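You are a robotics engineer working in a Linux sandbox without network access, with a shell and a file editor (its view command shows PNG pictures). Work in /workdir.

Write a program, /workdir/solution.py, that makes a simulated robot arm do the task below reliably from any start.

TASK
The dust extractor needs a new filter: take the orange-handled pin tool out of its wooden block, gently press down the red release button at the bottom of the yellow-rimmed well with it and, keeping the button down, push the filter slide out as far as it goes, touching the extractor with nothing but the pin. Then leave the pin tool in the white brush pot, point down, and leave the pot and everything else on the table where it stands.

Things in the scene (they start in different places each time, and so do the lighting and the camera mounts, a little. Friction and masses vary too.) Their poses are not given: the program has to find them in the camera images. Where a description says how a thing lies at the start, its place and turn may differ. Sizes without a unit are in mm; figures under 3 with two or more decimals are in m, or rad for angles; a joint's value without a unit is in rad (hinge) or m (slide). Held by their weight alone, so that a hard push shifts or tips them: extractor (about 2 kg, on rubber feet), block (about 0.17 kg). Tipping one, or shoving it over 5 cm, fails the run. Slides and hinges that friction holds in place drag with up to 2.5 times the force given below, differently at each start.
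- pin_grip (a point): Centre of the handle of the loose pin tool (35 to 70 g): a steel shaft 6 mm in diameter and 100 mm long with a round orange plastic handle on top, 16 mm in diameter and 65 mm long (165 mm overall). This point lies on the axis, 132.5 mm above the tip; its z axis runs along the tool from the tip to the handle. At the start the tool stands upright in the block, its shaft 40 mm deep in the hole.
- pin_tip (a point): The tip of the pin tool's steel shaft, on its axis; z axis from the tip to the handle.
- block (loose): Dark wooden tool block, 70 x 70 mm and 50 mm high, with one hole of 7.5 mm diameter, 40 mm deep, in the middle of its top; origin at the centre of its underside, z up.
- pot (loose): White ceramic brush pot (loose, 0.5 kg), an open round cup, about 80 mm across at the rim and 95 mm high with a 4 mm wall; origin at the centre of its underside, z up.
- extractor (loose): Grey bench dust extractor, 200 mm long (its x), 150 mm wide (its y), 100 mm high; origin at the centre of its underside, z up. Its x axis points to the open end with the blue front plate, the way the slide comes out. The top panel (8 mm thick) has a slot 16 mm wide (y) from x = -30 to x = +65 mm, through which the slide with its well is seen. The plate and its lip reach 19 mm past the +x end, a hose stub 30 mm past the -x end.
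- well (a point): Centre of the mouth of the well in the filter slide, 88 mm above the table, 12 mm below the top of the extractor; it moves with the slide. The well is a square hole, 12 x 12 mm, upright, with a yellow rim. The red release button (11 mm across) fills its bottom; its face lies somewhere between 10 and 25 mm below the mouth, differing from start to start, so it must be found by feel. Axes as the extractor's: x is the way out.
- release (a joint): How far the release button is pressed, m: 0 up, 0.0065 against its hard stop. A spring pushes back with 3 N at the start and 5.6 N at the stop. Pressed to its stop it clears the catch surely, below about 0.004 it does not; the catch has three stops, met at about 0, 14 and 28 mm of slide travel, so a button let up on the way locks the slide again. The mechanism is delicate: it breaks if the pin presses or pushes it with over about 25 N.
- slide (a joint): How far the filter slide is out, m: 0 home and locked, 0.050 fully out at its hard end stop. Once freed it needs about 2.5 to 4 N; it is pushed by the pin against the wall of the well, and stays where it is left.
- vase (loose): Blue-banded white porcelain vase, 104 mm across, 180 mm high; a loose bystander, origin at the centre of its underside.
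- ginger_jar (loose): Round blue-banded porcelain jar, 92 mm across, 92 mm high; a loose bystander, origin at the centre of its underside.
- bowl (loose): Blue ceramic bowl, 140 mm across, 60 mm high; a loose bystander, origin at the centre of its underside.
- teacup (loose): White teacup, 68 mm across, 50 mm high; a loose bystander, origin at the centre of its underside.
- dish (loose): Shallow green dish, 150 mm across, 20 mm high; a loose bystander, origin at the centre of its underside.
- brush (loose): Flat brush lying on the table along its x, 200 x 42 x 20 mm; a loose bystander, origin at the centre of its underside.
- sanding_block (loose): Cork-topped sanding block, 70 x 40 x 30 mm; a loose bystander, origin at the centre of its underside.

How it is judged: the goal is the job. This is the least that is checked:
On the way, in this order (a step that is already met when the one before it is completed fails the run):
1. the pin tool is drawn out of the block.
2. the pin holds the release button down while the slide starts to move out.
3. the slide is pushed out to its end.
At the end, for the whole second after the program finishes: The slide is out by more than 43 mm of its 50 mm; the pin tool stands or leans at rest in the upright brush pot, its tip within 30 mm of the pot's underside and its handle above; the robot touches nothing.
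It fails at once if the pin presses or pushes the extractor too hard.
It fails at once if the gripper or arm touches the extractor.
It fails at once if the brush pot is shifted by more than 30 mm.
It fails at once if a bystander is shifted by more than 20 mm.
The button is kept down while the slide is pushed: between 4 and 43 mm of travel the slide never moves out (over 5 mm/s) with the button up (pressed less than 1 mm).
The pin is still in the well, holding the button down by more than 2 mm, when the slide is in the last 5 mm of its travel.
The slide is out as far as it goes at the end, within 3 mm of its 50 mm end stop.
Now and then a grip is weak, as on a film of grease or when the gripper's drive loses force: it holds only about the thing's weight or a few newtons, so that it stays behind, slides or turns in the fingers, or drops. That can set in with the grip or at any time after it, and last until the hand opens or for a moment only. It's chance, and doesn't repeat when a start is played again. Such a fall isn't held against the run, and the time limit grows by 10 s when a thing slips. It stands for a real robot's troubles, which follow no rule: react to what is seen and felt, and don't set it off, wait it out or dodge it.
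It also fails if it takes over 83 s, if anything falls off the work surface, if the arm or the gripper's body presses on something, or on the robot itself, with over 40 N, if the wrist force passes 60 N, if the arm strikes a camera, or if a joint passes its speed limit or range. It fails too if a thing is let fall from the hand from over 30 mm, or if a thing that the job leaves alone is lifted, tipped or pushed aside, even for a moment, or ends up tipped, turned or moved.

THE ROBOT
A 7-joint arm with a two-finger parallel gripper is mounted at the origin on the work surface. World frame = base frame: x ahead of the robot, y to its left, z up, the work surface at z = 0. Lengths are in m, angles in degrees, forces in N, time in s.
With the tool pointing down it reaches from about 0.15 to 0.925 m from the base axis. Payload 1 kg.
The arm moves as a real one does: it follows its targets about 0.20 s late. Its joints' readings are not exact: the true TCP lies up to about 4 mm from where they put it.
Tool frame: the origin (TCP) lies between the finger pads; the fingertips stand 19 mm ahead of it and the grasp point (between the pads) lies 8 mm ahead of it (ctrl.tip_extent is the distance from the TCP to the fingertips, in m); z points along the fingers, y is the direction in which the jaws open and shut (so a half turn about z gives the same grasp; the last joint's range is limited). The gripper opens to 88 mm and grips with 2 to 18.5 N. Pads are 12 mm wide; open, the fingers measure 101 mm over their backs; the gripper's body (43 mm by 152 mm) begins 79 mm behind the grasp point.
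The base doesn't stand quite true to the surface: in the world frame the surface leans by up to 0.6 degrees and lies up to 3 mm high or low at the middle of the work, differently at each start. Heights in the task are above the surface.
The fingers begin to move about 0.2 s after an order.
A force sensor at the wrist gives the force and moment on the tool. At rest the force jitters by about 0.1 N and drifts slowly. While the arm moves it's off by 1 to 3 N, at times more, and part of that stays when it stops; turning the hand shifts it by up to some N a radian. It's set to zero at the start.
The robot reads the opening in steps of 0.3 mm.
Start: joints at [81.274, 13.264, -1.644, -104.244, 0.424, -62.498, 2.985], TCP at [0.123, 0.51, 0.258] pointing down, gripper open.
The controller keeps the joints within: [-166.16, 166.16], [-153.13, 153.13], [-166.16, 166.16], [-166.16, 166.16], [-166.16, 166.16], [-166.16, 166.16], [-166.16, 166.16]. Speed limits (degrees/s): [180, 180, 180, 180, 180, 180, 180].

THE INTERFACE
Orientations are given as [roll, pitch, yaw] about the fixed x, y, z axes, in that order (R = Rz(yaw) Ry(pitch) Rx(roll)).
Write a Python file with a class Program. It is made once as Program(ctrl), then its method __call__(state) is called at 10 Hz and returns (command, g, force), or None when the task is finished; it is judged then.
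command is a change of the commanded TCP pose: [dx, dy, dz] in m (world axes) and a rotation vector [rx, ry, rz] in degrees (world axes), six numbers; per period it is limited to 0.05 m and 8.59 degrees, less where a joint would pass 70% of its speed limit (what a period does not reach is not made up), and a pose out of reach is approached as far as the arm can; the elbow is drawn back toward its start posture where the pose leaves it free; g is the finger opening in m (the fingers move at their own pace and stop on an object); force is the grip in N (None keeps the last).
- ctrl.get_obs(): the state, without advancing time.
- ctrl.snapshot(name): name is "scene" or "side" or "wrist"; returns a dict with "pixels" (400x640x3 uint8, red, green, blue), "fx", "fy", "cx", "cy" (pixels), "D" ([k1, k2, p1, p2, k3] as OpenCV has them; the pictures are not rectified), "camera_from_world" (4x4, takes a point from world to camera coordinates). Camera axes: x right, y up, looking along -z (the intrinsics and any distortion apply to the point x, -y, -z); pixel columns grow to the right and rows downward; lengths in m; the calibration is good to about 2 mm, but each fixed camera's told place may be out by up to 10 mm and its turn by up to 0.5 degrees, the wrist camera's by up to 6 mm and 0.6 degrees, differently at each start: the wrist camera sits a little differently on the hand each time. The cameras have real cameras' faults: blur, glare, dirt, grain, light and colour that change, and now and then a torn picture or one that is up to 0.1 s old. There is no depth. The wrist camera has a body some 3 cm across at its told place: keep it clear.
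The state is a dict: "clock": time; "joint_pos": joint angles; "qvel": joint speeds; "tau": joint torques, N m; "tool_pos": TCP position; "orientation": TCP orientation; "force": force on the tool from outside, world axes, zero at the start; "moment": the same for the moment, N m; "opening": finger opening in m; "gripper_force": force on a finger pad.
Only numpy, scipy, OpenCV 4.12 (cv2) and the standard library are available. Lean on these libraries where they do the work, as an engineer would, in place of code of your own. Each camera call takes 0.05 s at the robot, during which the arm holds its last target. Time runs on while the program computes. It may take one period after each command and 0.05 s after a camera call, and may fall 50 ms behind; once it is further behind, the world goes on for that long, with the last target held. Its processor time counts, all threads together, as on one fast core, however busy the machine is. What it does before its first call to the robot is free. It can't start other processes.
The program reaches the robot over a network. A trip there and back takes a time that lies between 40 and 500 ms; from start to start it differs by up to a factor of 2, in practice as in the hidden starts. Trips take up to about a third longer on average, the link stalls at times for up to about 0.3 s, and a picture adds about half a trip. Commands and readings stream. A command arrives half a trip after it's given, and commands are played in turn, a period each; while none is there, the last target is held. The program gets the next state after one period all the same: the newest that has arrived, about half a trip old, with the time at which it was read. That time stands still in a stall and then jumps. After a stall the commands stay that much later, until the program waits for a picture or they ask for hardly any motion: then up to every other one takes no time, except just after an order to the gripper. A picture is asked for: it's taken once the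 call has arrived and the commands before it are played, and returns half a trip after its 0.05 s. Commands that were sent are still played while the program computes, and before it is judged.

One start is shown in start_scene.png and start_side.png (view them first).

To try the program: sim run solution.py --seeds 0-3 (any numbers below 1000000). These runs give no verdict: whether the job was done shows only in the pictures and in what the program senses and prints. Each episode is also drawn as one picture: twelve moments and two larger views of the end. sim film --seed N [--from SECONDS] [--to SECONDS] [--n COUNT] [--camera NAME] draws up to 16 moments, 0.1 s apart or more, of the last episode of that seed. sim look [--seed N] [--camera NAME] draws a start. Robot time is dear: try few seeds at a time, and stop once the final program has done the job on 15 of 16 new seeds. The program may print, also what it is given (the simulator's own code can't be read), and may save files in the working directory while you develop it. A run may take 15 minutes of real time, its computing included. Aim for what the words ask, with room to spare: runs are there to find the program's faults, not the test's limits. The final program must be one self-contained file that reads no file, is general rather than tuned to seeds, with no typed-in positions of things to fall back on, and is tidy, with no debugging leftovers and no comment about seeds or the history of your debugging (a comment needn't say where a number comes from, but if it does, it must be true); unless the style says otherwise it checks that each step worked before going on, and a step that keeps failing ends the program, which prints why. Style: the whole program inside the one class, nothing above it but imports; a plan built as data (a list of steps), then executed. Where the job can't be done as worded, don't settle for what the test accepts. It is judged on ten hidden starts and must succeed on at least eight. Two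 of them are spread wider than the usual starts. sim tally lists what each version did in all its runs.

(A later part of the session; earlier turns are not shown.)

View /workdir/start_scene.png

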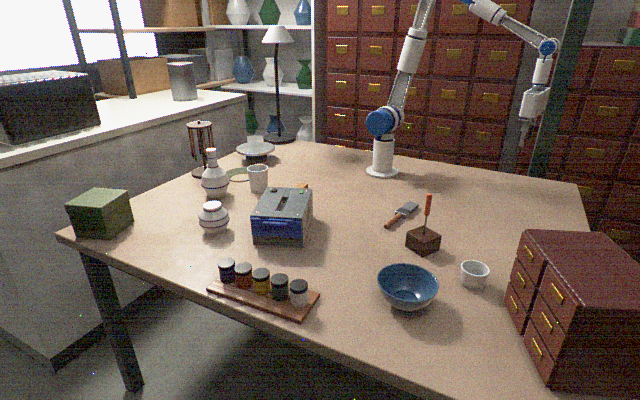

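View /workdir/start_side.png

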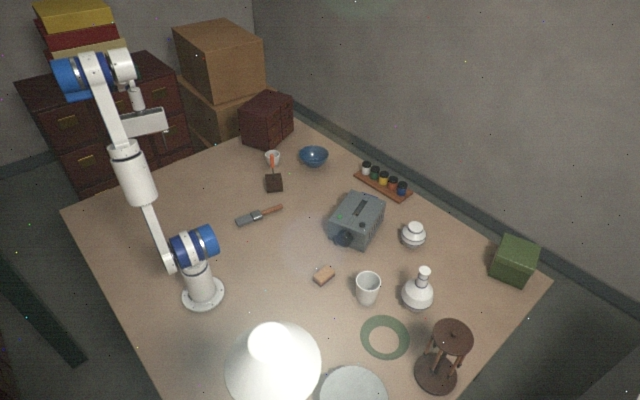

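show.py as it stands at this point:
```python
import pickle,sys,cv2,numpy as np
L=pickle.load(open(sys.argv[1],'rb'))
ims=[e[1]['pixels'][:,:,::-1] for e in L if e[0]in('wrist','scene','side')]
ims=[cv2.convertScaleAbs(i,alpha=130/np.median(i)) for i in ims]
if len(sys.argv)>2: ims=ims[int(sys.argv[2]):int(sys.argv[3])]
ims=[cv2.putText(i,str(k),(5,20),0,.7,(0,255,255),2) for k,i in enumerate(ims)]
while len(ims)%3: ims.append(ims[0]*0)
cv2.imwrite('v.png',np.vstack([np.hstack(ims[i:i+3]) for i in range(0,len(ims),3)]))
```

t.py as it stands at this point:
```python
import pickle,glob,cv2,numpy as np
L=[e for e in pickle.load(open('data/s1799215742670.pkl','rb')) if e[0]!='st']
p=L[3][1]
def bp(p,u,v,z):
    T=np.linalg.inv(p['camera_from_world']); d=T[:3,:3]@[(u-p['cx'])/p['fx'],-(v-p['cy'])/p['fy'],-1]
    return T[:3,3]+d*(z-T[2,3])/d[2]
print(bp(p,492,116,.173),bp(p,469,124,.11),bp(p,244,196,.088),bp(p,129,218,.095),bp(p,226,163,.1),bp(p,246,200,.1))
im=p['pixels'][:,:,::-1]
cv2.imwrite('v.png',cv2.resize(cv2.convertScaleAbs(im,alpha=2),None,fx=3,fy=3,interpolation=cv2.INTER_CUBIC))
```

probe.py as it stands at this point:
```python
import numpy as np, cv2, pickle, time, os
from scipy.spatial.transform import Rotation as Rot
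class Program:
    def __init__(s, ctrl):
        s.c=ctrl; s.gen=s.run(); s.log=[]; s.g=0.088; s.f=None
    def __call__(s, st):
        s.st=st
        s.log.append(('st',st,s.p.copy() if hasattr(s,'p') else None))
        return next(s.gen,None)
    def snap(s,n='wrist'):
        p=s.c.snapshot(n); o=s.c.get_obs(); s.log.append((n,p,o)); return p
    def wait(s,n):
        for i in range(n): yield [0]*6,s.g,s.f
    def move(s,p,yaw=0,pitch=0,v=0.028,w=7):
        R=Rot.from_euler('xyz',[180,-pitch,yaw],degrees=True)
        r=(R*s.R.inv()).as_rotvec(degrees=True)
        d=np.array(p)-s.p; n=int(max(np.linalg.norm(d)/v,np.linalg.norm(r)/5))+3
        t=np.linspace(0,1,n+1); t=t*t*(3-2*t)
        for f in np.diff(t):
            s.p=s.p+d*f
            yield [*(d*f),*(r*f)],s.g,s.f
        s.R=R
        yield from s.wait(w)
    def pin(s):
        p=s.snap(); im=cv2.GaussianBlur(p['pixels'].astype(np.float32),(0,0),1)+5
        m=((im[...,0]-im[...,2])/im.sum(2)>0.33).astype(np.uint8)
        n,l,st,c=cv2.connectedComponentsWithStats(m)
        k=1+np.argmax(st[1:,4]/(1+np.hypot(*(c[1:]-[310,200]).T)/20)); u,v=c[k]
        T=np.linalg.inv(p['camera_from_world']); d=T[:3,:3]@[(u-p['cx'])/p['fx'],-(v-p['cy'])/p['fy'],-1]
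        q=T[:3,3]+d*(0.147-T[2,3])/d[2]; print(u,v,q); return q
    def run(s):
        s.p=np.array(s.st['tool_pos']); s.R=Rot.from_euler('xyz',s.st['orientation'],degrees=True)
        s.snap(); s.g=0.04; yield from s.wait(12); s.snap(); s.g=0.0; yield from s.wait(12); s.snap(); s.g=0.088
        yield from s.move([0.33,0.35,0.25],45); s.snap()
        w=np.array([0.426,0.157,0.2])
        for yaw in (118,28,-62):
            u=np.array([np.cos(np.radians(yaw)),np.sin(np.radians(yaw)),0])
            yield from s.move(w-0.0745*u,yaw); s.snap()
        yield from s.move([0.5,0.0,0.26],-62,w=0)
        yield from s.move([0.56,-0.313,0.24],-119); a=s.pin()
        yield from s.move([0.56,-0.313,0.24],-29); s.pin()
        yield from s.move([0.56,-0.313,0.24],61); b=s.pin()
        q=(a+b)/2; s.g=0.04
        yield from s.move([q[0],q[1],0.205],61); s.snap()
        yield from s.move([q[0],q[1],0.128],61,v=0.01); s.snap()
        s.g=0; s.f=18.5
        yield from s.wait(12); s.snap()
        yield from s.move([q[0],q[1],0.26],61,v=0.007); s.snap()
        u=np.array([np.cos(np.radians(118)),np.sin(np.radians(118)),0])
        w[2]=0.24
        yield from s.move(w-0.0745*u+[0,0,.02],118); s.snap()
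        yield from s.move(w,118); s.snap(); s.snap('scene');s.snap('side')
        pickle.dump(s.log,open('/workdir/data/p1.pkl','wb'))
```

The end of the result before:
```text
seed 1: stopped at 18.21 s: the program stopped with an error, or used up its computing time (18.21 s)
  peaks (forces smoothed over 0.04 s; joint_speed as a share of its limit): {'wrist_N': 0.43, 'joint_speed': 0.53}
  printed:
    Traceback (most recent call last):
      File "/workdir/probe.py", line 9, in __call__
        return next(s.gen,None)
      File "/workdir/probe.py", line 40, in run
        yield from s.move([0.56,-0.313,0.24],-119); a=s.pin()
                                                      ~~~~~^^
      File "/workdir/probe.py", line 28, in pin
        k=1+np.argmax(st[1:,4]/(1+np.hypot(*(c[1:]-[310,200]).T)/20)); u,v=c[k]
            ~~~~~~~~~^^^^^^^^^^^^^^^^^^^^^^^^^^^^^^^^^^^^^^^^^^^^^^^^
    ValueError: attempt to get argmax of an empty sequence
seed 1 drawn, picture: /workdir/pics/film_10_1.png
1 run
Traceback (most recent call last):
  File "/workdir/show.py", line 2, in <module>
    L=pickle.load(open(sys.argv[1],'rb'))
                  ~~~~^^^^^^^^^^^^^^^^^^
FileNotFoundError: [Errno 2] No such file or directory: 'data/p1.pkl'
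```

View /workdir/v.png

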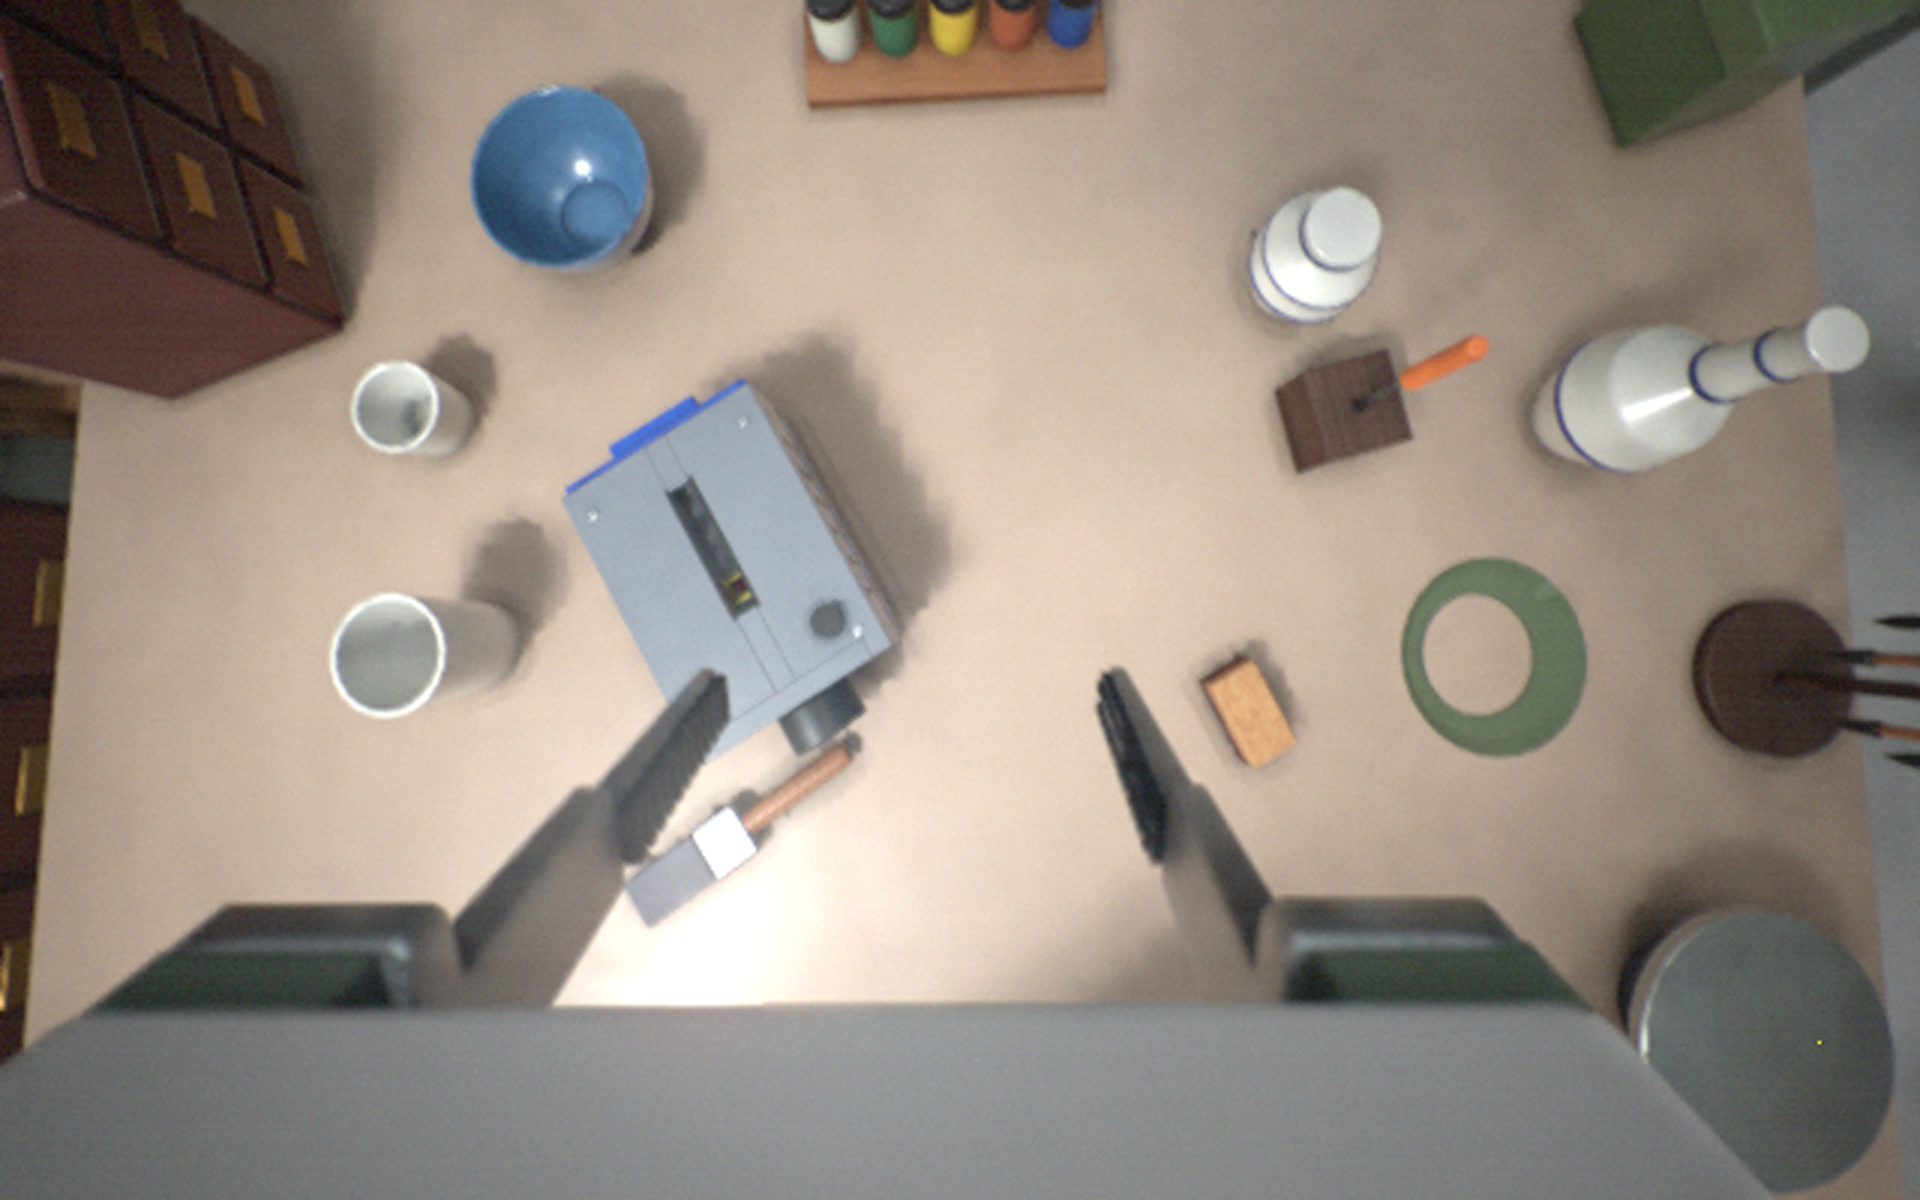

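```bash
cd /workdir; python3 - <<'E'
s=open('probe.py').read()
s=s.replace("m=((im[...,0]-im[...,2])/im.sum(2)>0.33).astype(np.uint8)","o=(im[...,0]-im[...,2])/im.sum(2); hi=np.percentile(o[140:260,260:360],99); m=(o>(hi+np.median(o))/2+0.02).astype(np.uint8)")
s=s.replace("        return next(s.gen,None)","        try: return next(s.gen,None)\n        except Exception:\n            pickle.dump(s.log,open('/workdir/data/p1.pkl','wb')); raise")
open('probe.py','w').write(s)
E
sim run probe.py --seeds 1; python3 show.py data/p1.pkl
```

View /workdir/v.png

```text
seed 1: ran (38.69 s)
  peaks (forces smoothed over 0.04 s; joint_speed as a share of its limit): {'wrist_N': 0.84, 'joint_speed': 0.53}
  printed:
    306.25935162094765 190.30673316708229 [ 0.56721679 -0.315597    0.147     ]
    48.892887993089545 78.40066225165563 [ 0.76537732 -0.14972078  0.147     ]
    311.77247191011236 198.43258426966293 [ 0.55418708 -0.31968289  0.147     ]
seed 1 drawn, picture: /workdir/pics/film_11_1.png
1 run
```

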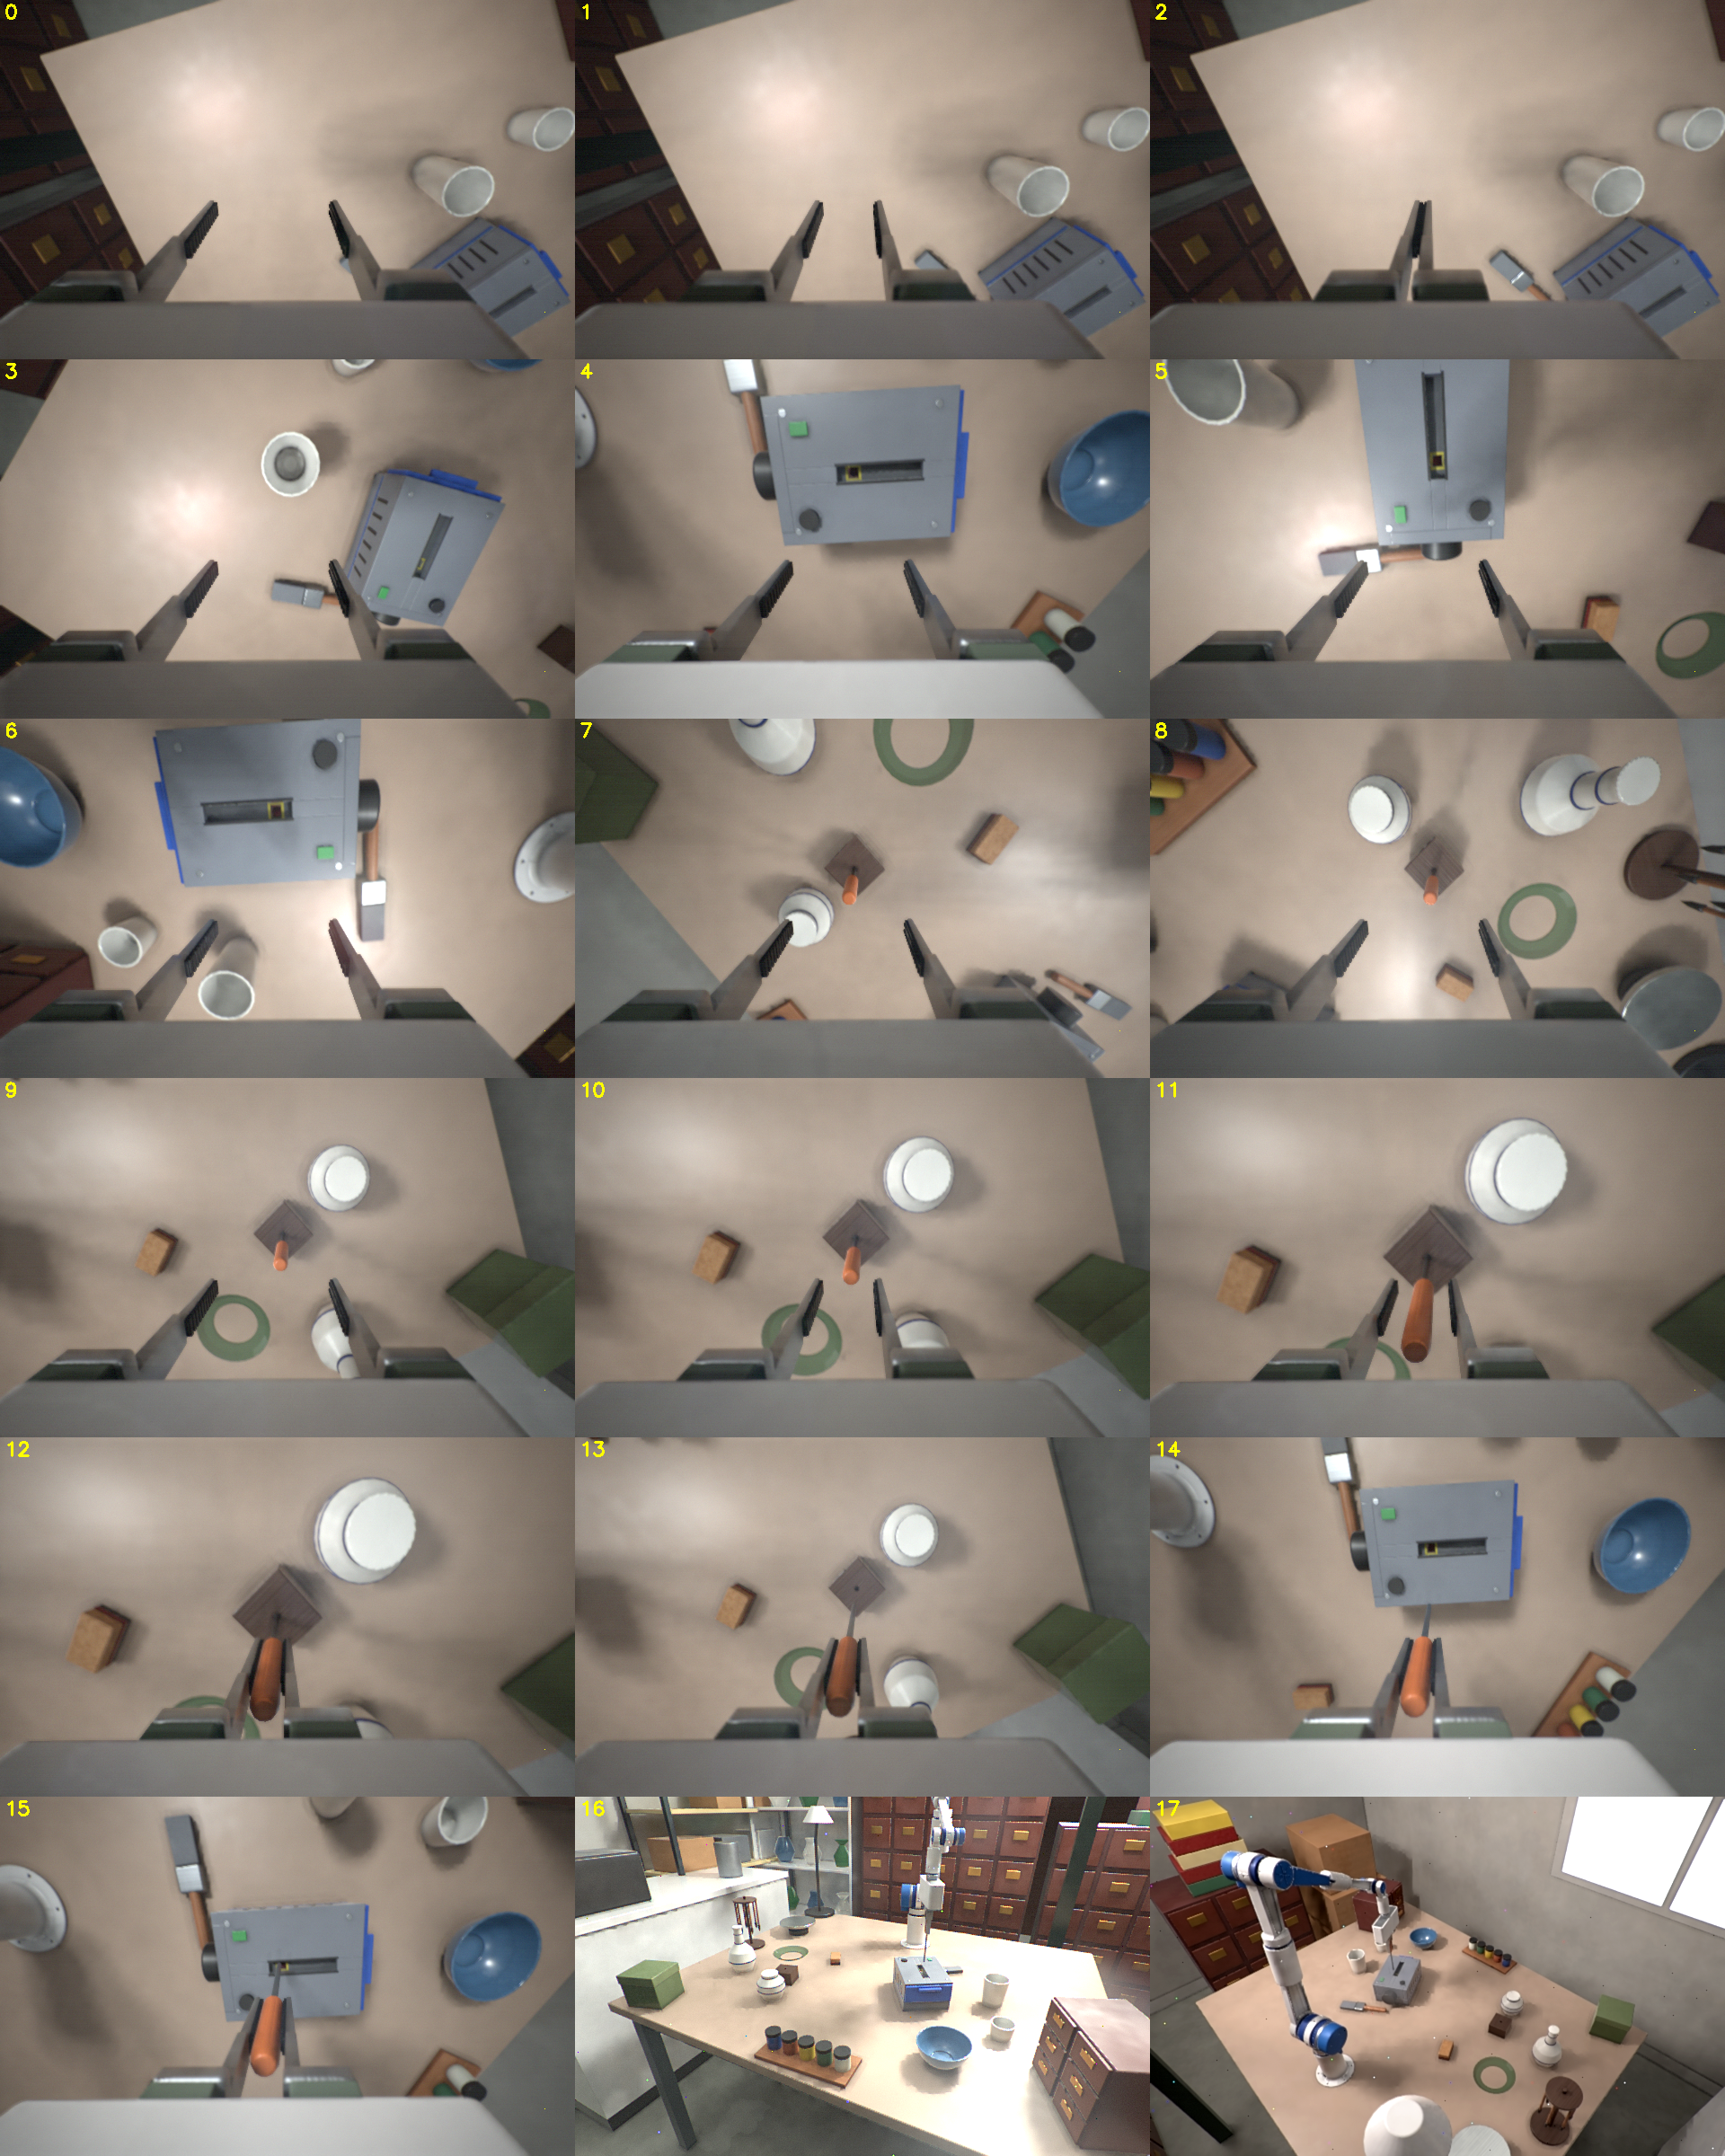

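```bash
cd /workdir; cat > t.py <<'E'
import pickle,glob,cv2,numpy as np
A=pickle.load(open('data/p1.pkl','rb'))
L=[e for e in A if e[0]!='st']
def crop(i,x,y,w=120,h=180,k=5):
    im=L[i][1]['pixels'][:,:,::-1]; im=cv2.convertScaleAbs(im,alpha=150/np.median(im))
    return cv2.resize(im[y:y+h,x:x+w],None,fx=k,fy=k,interpolation=cv2.INTER_CUBIC)
cv2.imwrite('v.png',np.vstack([np.hstack([crop(10,250,140),crop(13,250,140),crop(15,250,140)]),np.hstack([crop(4,160,20,360,200)])]))
for e in A:
    if e[0]=='st' and 22<e[1]['clock']<32: s=e[1];print(round(s['clock'],2),np.round(s['tool_pos']*1e3,1),np.round(e[2]*1e3,1),np.round(s['force'],2),np.round(s['moment'],3),round(s['opening']*1e3,1),round(s['gripper_force'],1))
E
python3 t.py
```

View /workdir/v.png

```text
22.06 [ 561.1 -313.3  240.1] [ 560. -313.  240.] [-7.66  1.02 -0.02] [ 0.009  0.034 -0.048] 88.1 0.0
22.17 [ 561.1 -313.3  240. ] [ 560. -313.  240.] [-7.42  1.12 -0.05] [ 0.006  0.052 -0.032] 88.1 0.0
22.27 [ 561.2 -313.3  240. ] [ 560. -313.  240.] [-6.53  0.46 -0.02] [ 0.004  0.046 -0.03 ] 88.1 0.0
22.37 [ 561.2 -313.3  240. ] [ 560. -313.  240.] [-7.14 -0.03  0.02] [-0.     0.04  -0.014] 88.1 0.0
22.46 [ 561.3 -313.3  240. ] [ 560. -313.  240.] [-5.77 -0.6  -0.04] [-0.004  0.038 -0.022] 88.1 0.0
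22.57 [ 561.3 -313.4  240. ] [ 560. -313.  240.] [-5.32 -0.38  0.  ] [-0.003  0.033 -0.012] 88.1 0.0
22.68 [ 561.3 -313.4  240. ] [ 560. -313.  240.] [-4.61 -1.19  0.21] [-0.004  0.034 -0.004] 88.1 0.0
22.75 [ 561.3 -313.4  240. ] [ 560. -313.  240.] [-4.12 -1.27 -0.06] [-0.004  0.031  0.004] 88.1 0.0
22.88 [ 561.3 -313.4  240. ] [ 560. -313.  240.] [-3.62 -0.92  0.22] [-0.006  0.022  0.007] 88.1 0.0
22.97 [ 561.3 -313.4  240. ] [ 560. -313.  240.] [-2.96 -0.85  0.28] [-0.011  0.024  0.016] 88.1 0.0
23.05 [ 561.3 -313.4  240. ] [ 560. -313.  240.] [-2.74 -0.86 -0.33] [-0.01   0.015  0.01 ] 88.1 0.0
23.17 [ 561.3 -313.4  240. ] [ 560. -313.  240.] [-1.89 -1.2  -0.13] [-0.006  0.01   0.011] 88.1 0.0
23.24 [ 561.3 -313.4  240. ] [ 560. -313.  240.] [-1.88 -0.99  0.09] [-0.003  0.019  0.004] 88.1 0.0
23.36 [ 561.3 -313.4  240. ] [ 560. -313.  240.] [-1.89 -0.93  0.19] [-0.015  0.012  0.014] 88.1 0.0
23.46 [ 561.3 -312.9  240. ] [ 560. -313.  240.] [-1.45 -0.61  0.04] [-0.02   0.008  0.01 ] 88.1 0.0
23.57 [ 560.6 -312.8  239.7] [ 560. -313.  240.] [-1.41 -0.63  0.06] [-0.008  0.009  0.008] 88.1 0.0
23.67 [ 559.9 -312.7  239.5] [ 560. -313.  240.] [-1.46 -0.75  0.01] [-0.008  0.012  0.004] 88.1 0.0
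23.77 [ 559.8 -312.6  239.8] [ 560. -313.  240.] [-1.13 -0.71 -0.05] [-0.005  0.006  0.009] 88.1 0.0
23.84 [ 559.9 -312.6  240.3] [ 560. -313.  240.] [-1.19 -0.86 -0.02] [-0.006  0.005  0.011] 88.1 0.0
24.31 [ 560.  -312.5  241.7] [ 560.1 -313.7  234.5] [-1.24 -0.76 -0.  ] [-0.008  0.008  0.005] 88.1 0.0
24.41 [ 560.1 -312.5  241.3] [ 560.4 -315.3  222.5] [-1.33 -0.62 -0.18] [-0.003  0.014  0.011] 88.1 0.0
24.5 [ 560.4 -312.7  240.7] [ 560.6 -316.9  210.5] [-1.06 -0.62 -0.05] [-0.01   0.01   0.006] 88.1 0.0
24.6 [ 561.5 -313.8  237.8] [ 560.7 -317.6  205. ] [-1.43 -0.73  0.25] [-0.006 -0.002  0.006] 86.8 0.0
24.71 [ 561.4 -315.   228.4] [ 560.7 -317.6  205. ] [-1.27 -0.14  0.05] [-0.009  0.006  0.012] 70.7 0.0
24.81 [ 560.8 -315.9  217.4] [ 560.7 -317.6  205. ] [-0.9  -0.53 -0.27] [-0.007  0.005  0.007] 52.5 0.0
24.9 [ 560.5 -316.6  210.3] [ 560.7 -317.6  205. ] [-1.05 -0.71 -0.56] [-0.008  0.004  0.005] 41.9 0.0
25.01 [ 560.7 -317.   207.1] [ 560.7 -317.6  205. ] [-1.   -0.86 -0.13] [-0.007  0.009  0.006] 40.3 0.0
25.11 [ 560.8 -317.2  206.3] [ 560.7 -317.6  205. ] [-1.08 -0.69  0.1 ] [-0.011 -0.006  0.009] 40.0 0.0
25.19 [ 560.7 -317.1  206. ] [ 560.7 -317.6  205. ] [-1.05 -0.76  0.09] [-0.003  0.011  0.004] 40.0 0.0
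25.3 [ 560.4 -316.9  205.5] [ 560.7 -317.6  205. ] [-1.17 -0.57  0.14] [-0.003  0.01   0.   ] 40.0 0.0
25.73 [ 560.8 -317.2  205.6] [ 560.7 -317.6  202.8] [-1.1  -0.66 -0.04] [-0.004  0.007  0.001] 40.0 0.0
25.83 [ 560.8 -317.2  205.7] [ 560.7 -317.6  197. ] [-1.17 -0.67  0.06] [-0.009  0.003  0.01 ] 40.0 0.0
25.94 [ 560.9 -317.3  205.5] [ 560.7 -317.6  188.4] [-1.15 -0.6   0.14] [-0.004  0.007  0.007] 40.0 0.0
26.03 [ 561.4 -317.5  204.6] [ 560.7 -317.6  177.9] [-1.2  -0.83  0.2 ] [-0.006  0.012 -0.005] 40.0 0.0
26.13 [ 562.1 -318.   201.3] [ 560.7 -317.6  166.5] [-1.54 -0.93  0.01] [-0.015  0.004  0.006] 40.0 0.0
26.23 [ 561.7 -317.8  194.9] [ 560.7 -317.6  155.1] [-0.86 -0.71  0.06] [-0.008  0.001  0.009] 40.0 0.0
26.34 [ 561.3 -317.5  183.9] [ 560.7 -317.6  144.6] [-1.09 -0.5  -0.17] [-0.009  0.012  0.008] 40.0 0.0
26.44 [ 561.1 -317.4  173.2] [ 560.7 -317.6  136. ] [-1.39 -0.62 -0.15] [0.004 0.005 0.014] 40.0 0.0
26.52 [ 561.  -317.3  164. ] [ 560.7 -317.6  130.2] [-1.43 -1.11 -0.07] [-0.011  0.012  0.01 ] 40.0 0.0
26.64 [ 560.9 -317.2  151.5] [ 560.7 -317.6  128. ] [-1.21 -0.68  0.28] [-0.002  0.005  0.013] 40.0 0.0
26.73 [ 560.8 -317.2  143.7] [ 560.7 -317.6  128. ] [-1.64 -0.82  0.01] [-0.007  0.011  0.008] 40.0 0.0
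26.8 [ 560.8 -317.2  137.9] [ 560.7 -317.6  128. ] [-1.63 -0.99  0.15] [-0.008  0.008  0.007] 40.0 0.0
26.8 [ 560.8 -317.2  137.9] [ 560.7 -317.6  128. ] [-1.63 -0.99  0.15] [-0.008  0.008  0.007] 40.0 0.0
27.04 [ 560.9 -317.3  129.8] [ 560.7 -317.6  128. ] [-1.36 -0.59  0.07] [-0.009  0.006  0.004] 40.0 0.0
27.13 [ 561.  -317.3  129.3] [ 560.7 -317.6  128. ] [-1.22 -0.82  0.01] [-0.01   0.014  0.003] 40.0 0.0
27.22 [ 561.  -317.3  129.1] [ 560.7 -317.6  128. ] [-1.21 -0.86 -0.03] [-0.01   0.004  0.006] 40.0 0.0
27.34 [ 560.7 -317.2  128.8] [ 560.7 -317.6  128. ] [-1.21 -0.73 -0.04] [-0.009  0.011 -0.002] 40.0 0.0
27.85 [ 560.6 -317.1  128.5] [ 560.7 -317.6  128. ] [-1.36 -0.59  0.03] [-0.005  0.003  0.004] 40.0 0.0
27.95 [ 560.7 -317.2  128.6] [ 560.7 -317.6  128. ] [-1.36 -0.68 -0.1 ] [-0.001  0.     0.005] 40.0 0.0
28.03 [ 560.8 -317.2  128.7] [ 560.7 -317.6  128. ] [-1.23 -0.65  0.03] [-0.012  0.002  0.007] 40.0 0.0
28.13 [ 560.8 -317.2  128.7] [ 560.7 -317.6  128. ] [-1.2  -0.66  0.01] [-0.007  0.01   0.004] 40.0 0.0
28.21 [ 560.8 -317.3  128.7] [ 560.7 -317.6  128. ] [-1.17 -0.6   0.02] [-0.009  0.002 -0.002] 33.7 0.0
28.35 [ 560.9 -317.3  128.7] [ 560.7 -317.6  128. ] [-1.18 -0.67 -0.05] [-0.005  0.001  0.009] 15.5 18.5
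28.44 [ 560.9 -317.3  128.7] [ 560.7 -317.6  128. ] [-1.12 -0.73 -0.02] [-0.017  0.01   0.007] 15.5 18.5
28.55 [ 560.9 -317.3  128.7] [ 560.7 -317.6  128. ] [-1.3  -0.78 -0.09] [-0.017  0.011 -0.005] 15.5 18.5
28.64 [ 560.9 -317.3  128.7] [ 560.7 -317.6  128. ] [-1.15 -0.8  -0.08] [-0.004  0.013 -0.004] 15.5 18.5
28.73 [ 560.9 -317.3  128.7] [ 560.7 -317.6  128. ] [-1.29 -0.72 -0.08] [-0.004  0.013  0.015] 15.5 18.5
28.81 [ 560.9 -317.3  128.7] [ 560.7 -317.6  128. ] [-1.22 -0.82 -0.03] [-0.016  0.005 -0.003] 15.5 18.5
28.95 [ 560.9 -317.3  128.7] [ 560.7 -317.6  128. ] [-1.22 -0.66 -0.03] [-0.004  0.013  0.011] 15.5 18.5
29.36 [ 560.9 -317.3  128.7] [ 560.7 -317.6  128.9] [-1.23 -0.77 -0.11] [-0.007  0.015  0.008] 15.5 18.5
29.47 [ 560.9 -317.3  128.7] [ 560.7 -317.6  131.4] [-1.25 -0.71 -0.1 ] [-0.004  0.017  0.004] 15.5 18.5
29.57 [ 560.9 -317.2  128.8] [ 560.7 -317.6  135.3] [-1.14 -0.7  -0.18] [-0.009  0.016  0.003] 15.5 10.4
29.66 [ 560.7 -317.2  128.9] [ 560.7 -317.6  140.5] [-1.05 -0.74 -0.53] [-0.012 -0.001  0.018] 15.8 5.3
29.77 [ 560.5 -317.1  129.9] [ 560.7 -317.6  146.9] [-1.65 -0.71 -0.67] [-0.008  0.001  0.005] 15.8 5.2
29.88 [ 560.5 -317.1  133.2] [ 560.7 -317.6  154.2] [-1.31 -0.63 -0.7 ] [-0.01  0.01 -0.  ] 15.5 18.5
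29.98 [ 560.7 -317.2  138.4] [ 560.7 -317.6  162.2] [-1.26 -0.49 -0.83] [-0.008  0.009 -0.   ] 15.5 18.5
30.07 [ 560.8 -317.2  144.4] [ 560.7 -317.6  170.9] [-1.05 -0.83 -0.5 ] [-0.     0.011  0.004] 15.5 18.5
30.18 [ 560.8 -317.2  151.1] [ 560.7 -317.6  180. ] [-1.58 -0.46 -0.83] [-0.004  0.003  0.005] 15.5 18.5
30.27 [ 560.9 -317.3  158.7] [ 560.7 -317.6  189.3] [-1.22 -0.73 -0.78] [-0.007  0.017  0.001] 15.5 18.5
30.36 [ 560.9 -317.3  165.4] [ 560.7 -317.6  198.7] [-0.82 -0.6  -0.69] [-0.014  0.014  0.008] 15.5 18.5
30.47 [ 560.9 -317.3  174.4] [ 560.7 -317.6  208. ] [-0.97 -0.86 -0.86] [-0.004  0.007  0.007] 15.5 18.5
30.57 [ 560.9 -317.3  184.1] [ 560.7 -317.6  217.1] [-0.72 -0.91 -0.89] [-0.011  0.018 -0.002] 15.5 18.5
30.67 [ 560.9 -317.3  192.6] [ 560.7 -317.6  225.8] [-1.49 -0.3  -0.55] [-0.016  0.01   0.021] 15.5 18.5
30.75 [ 561.  -317.3  200.3] [ 560.7 -317.6  233.8] [-1.89 -0.77 -0.9 ] [-0.007  0.005  0.01 ] 15.5 18.5
30.88 [ 561.  -317.3  211.8] [ 560.7 -317.6  241.1] [-1.67 -0.8  -0.8 ] [-0.005  0.006  0.004] 15.5 18.5
30.96 [ 561.  -317.3  219.2] [ 560.7 -317.6  247.5] [-1.04 -0.85 -1.04] [-0.007  0.005  0.004] 15.5 18.5
31.07 [ 561.  -317.3  228.3] [ 560.7 -317.6  252.7] [-1.22 -0.65 -0.65] [-0.017  0.014  0.011] 15.5 18.5
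31.17 [ 561.  -317.3  236.1] [ 560.7 -317.6  256.6] [-1.38 -0.7  -0.6 ] [-0.017  0.009  0.009] 15.5 18.5
31.27 [ 560.9 -317.3  243. ] [ 560.7 -317.6  259.1] [-0.98 -0.63 -0.44] [-0.016  0.016  0.008] 15.5 18.5
31.37 [ 560.9 -317.3  249. ] [ 560.7 -317.6  260. ] [-1.28 -0.51 -0.12] [-0.005  0.013 -0.   ] 15.5 18.5
31.48 [ 560.9 -317.3  254.1] [ 560.7 -317.6  260. ] [-1.21 -0.61 -0.55] [-0.015  0.005  0.002] 15.5 18.5
31.53 [ 560.9 -317.3  256.3] [ 560.7 -317.6  260. ] [-1.27 -0.62 -0.82] [-0.012  0.017  0.001] 15.5 18.5
31.68 [ 560.9 -317.3  259.4] [ 560.7 -317.6  260. ] [-1.36 -0.66 -0.86] [-0.012  0.006  0.003] 15.5 18.5
31.76 [ 560.8 -317.3  260.1] [ 560.7 -317.6  260. ] [-1.35 -0.61 -0.65] [-0.011  0.004  0.002] 15.5 18.5
31.86 [ 560.8 -317.2  260.4] [ 560.7 -317.6  260. ] [-1.62 -0.73 -0.69] [-0.008  0.007  0.01 ] 15.5 18.5
31.98 [ 560.8 -317.2  260.5] [ 560.7 -317.6  260. ] [-1.47 -0.55 -0.68] [-0.011  0.02   0.009] 15.5 18.5
```

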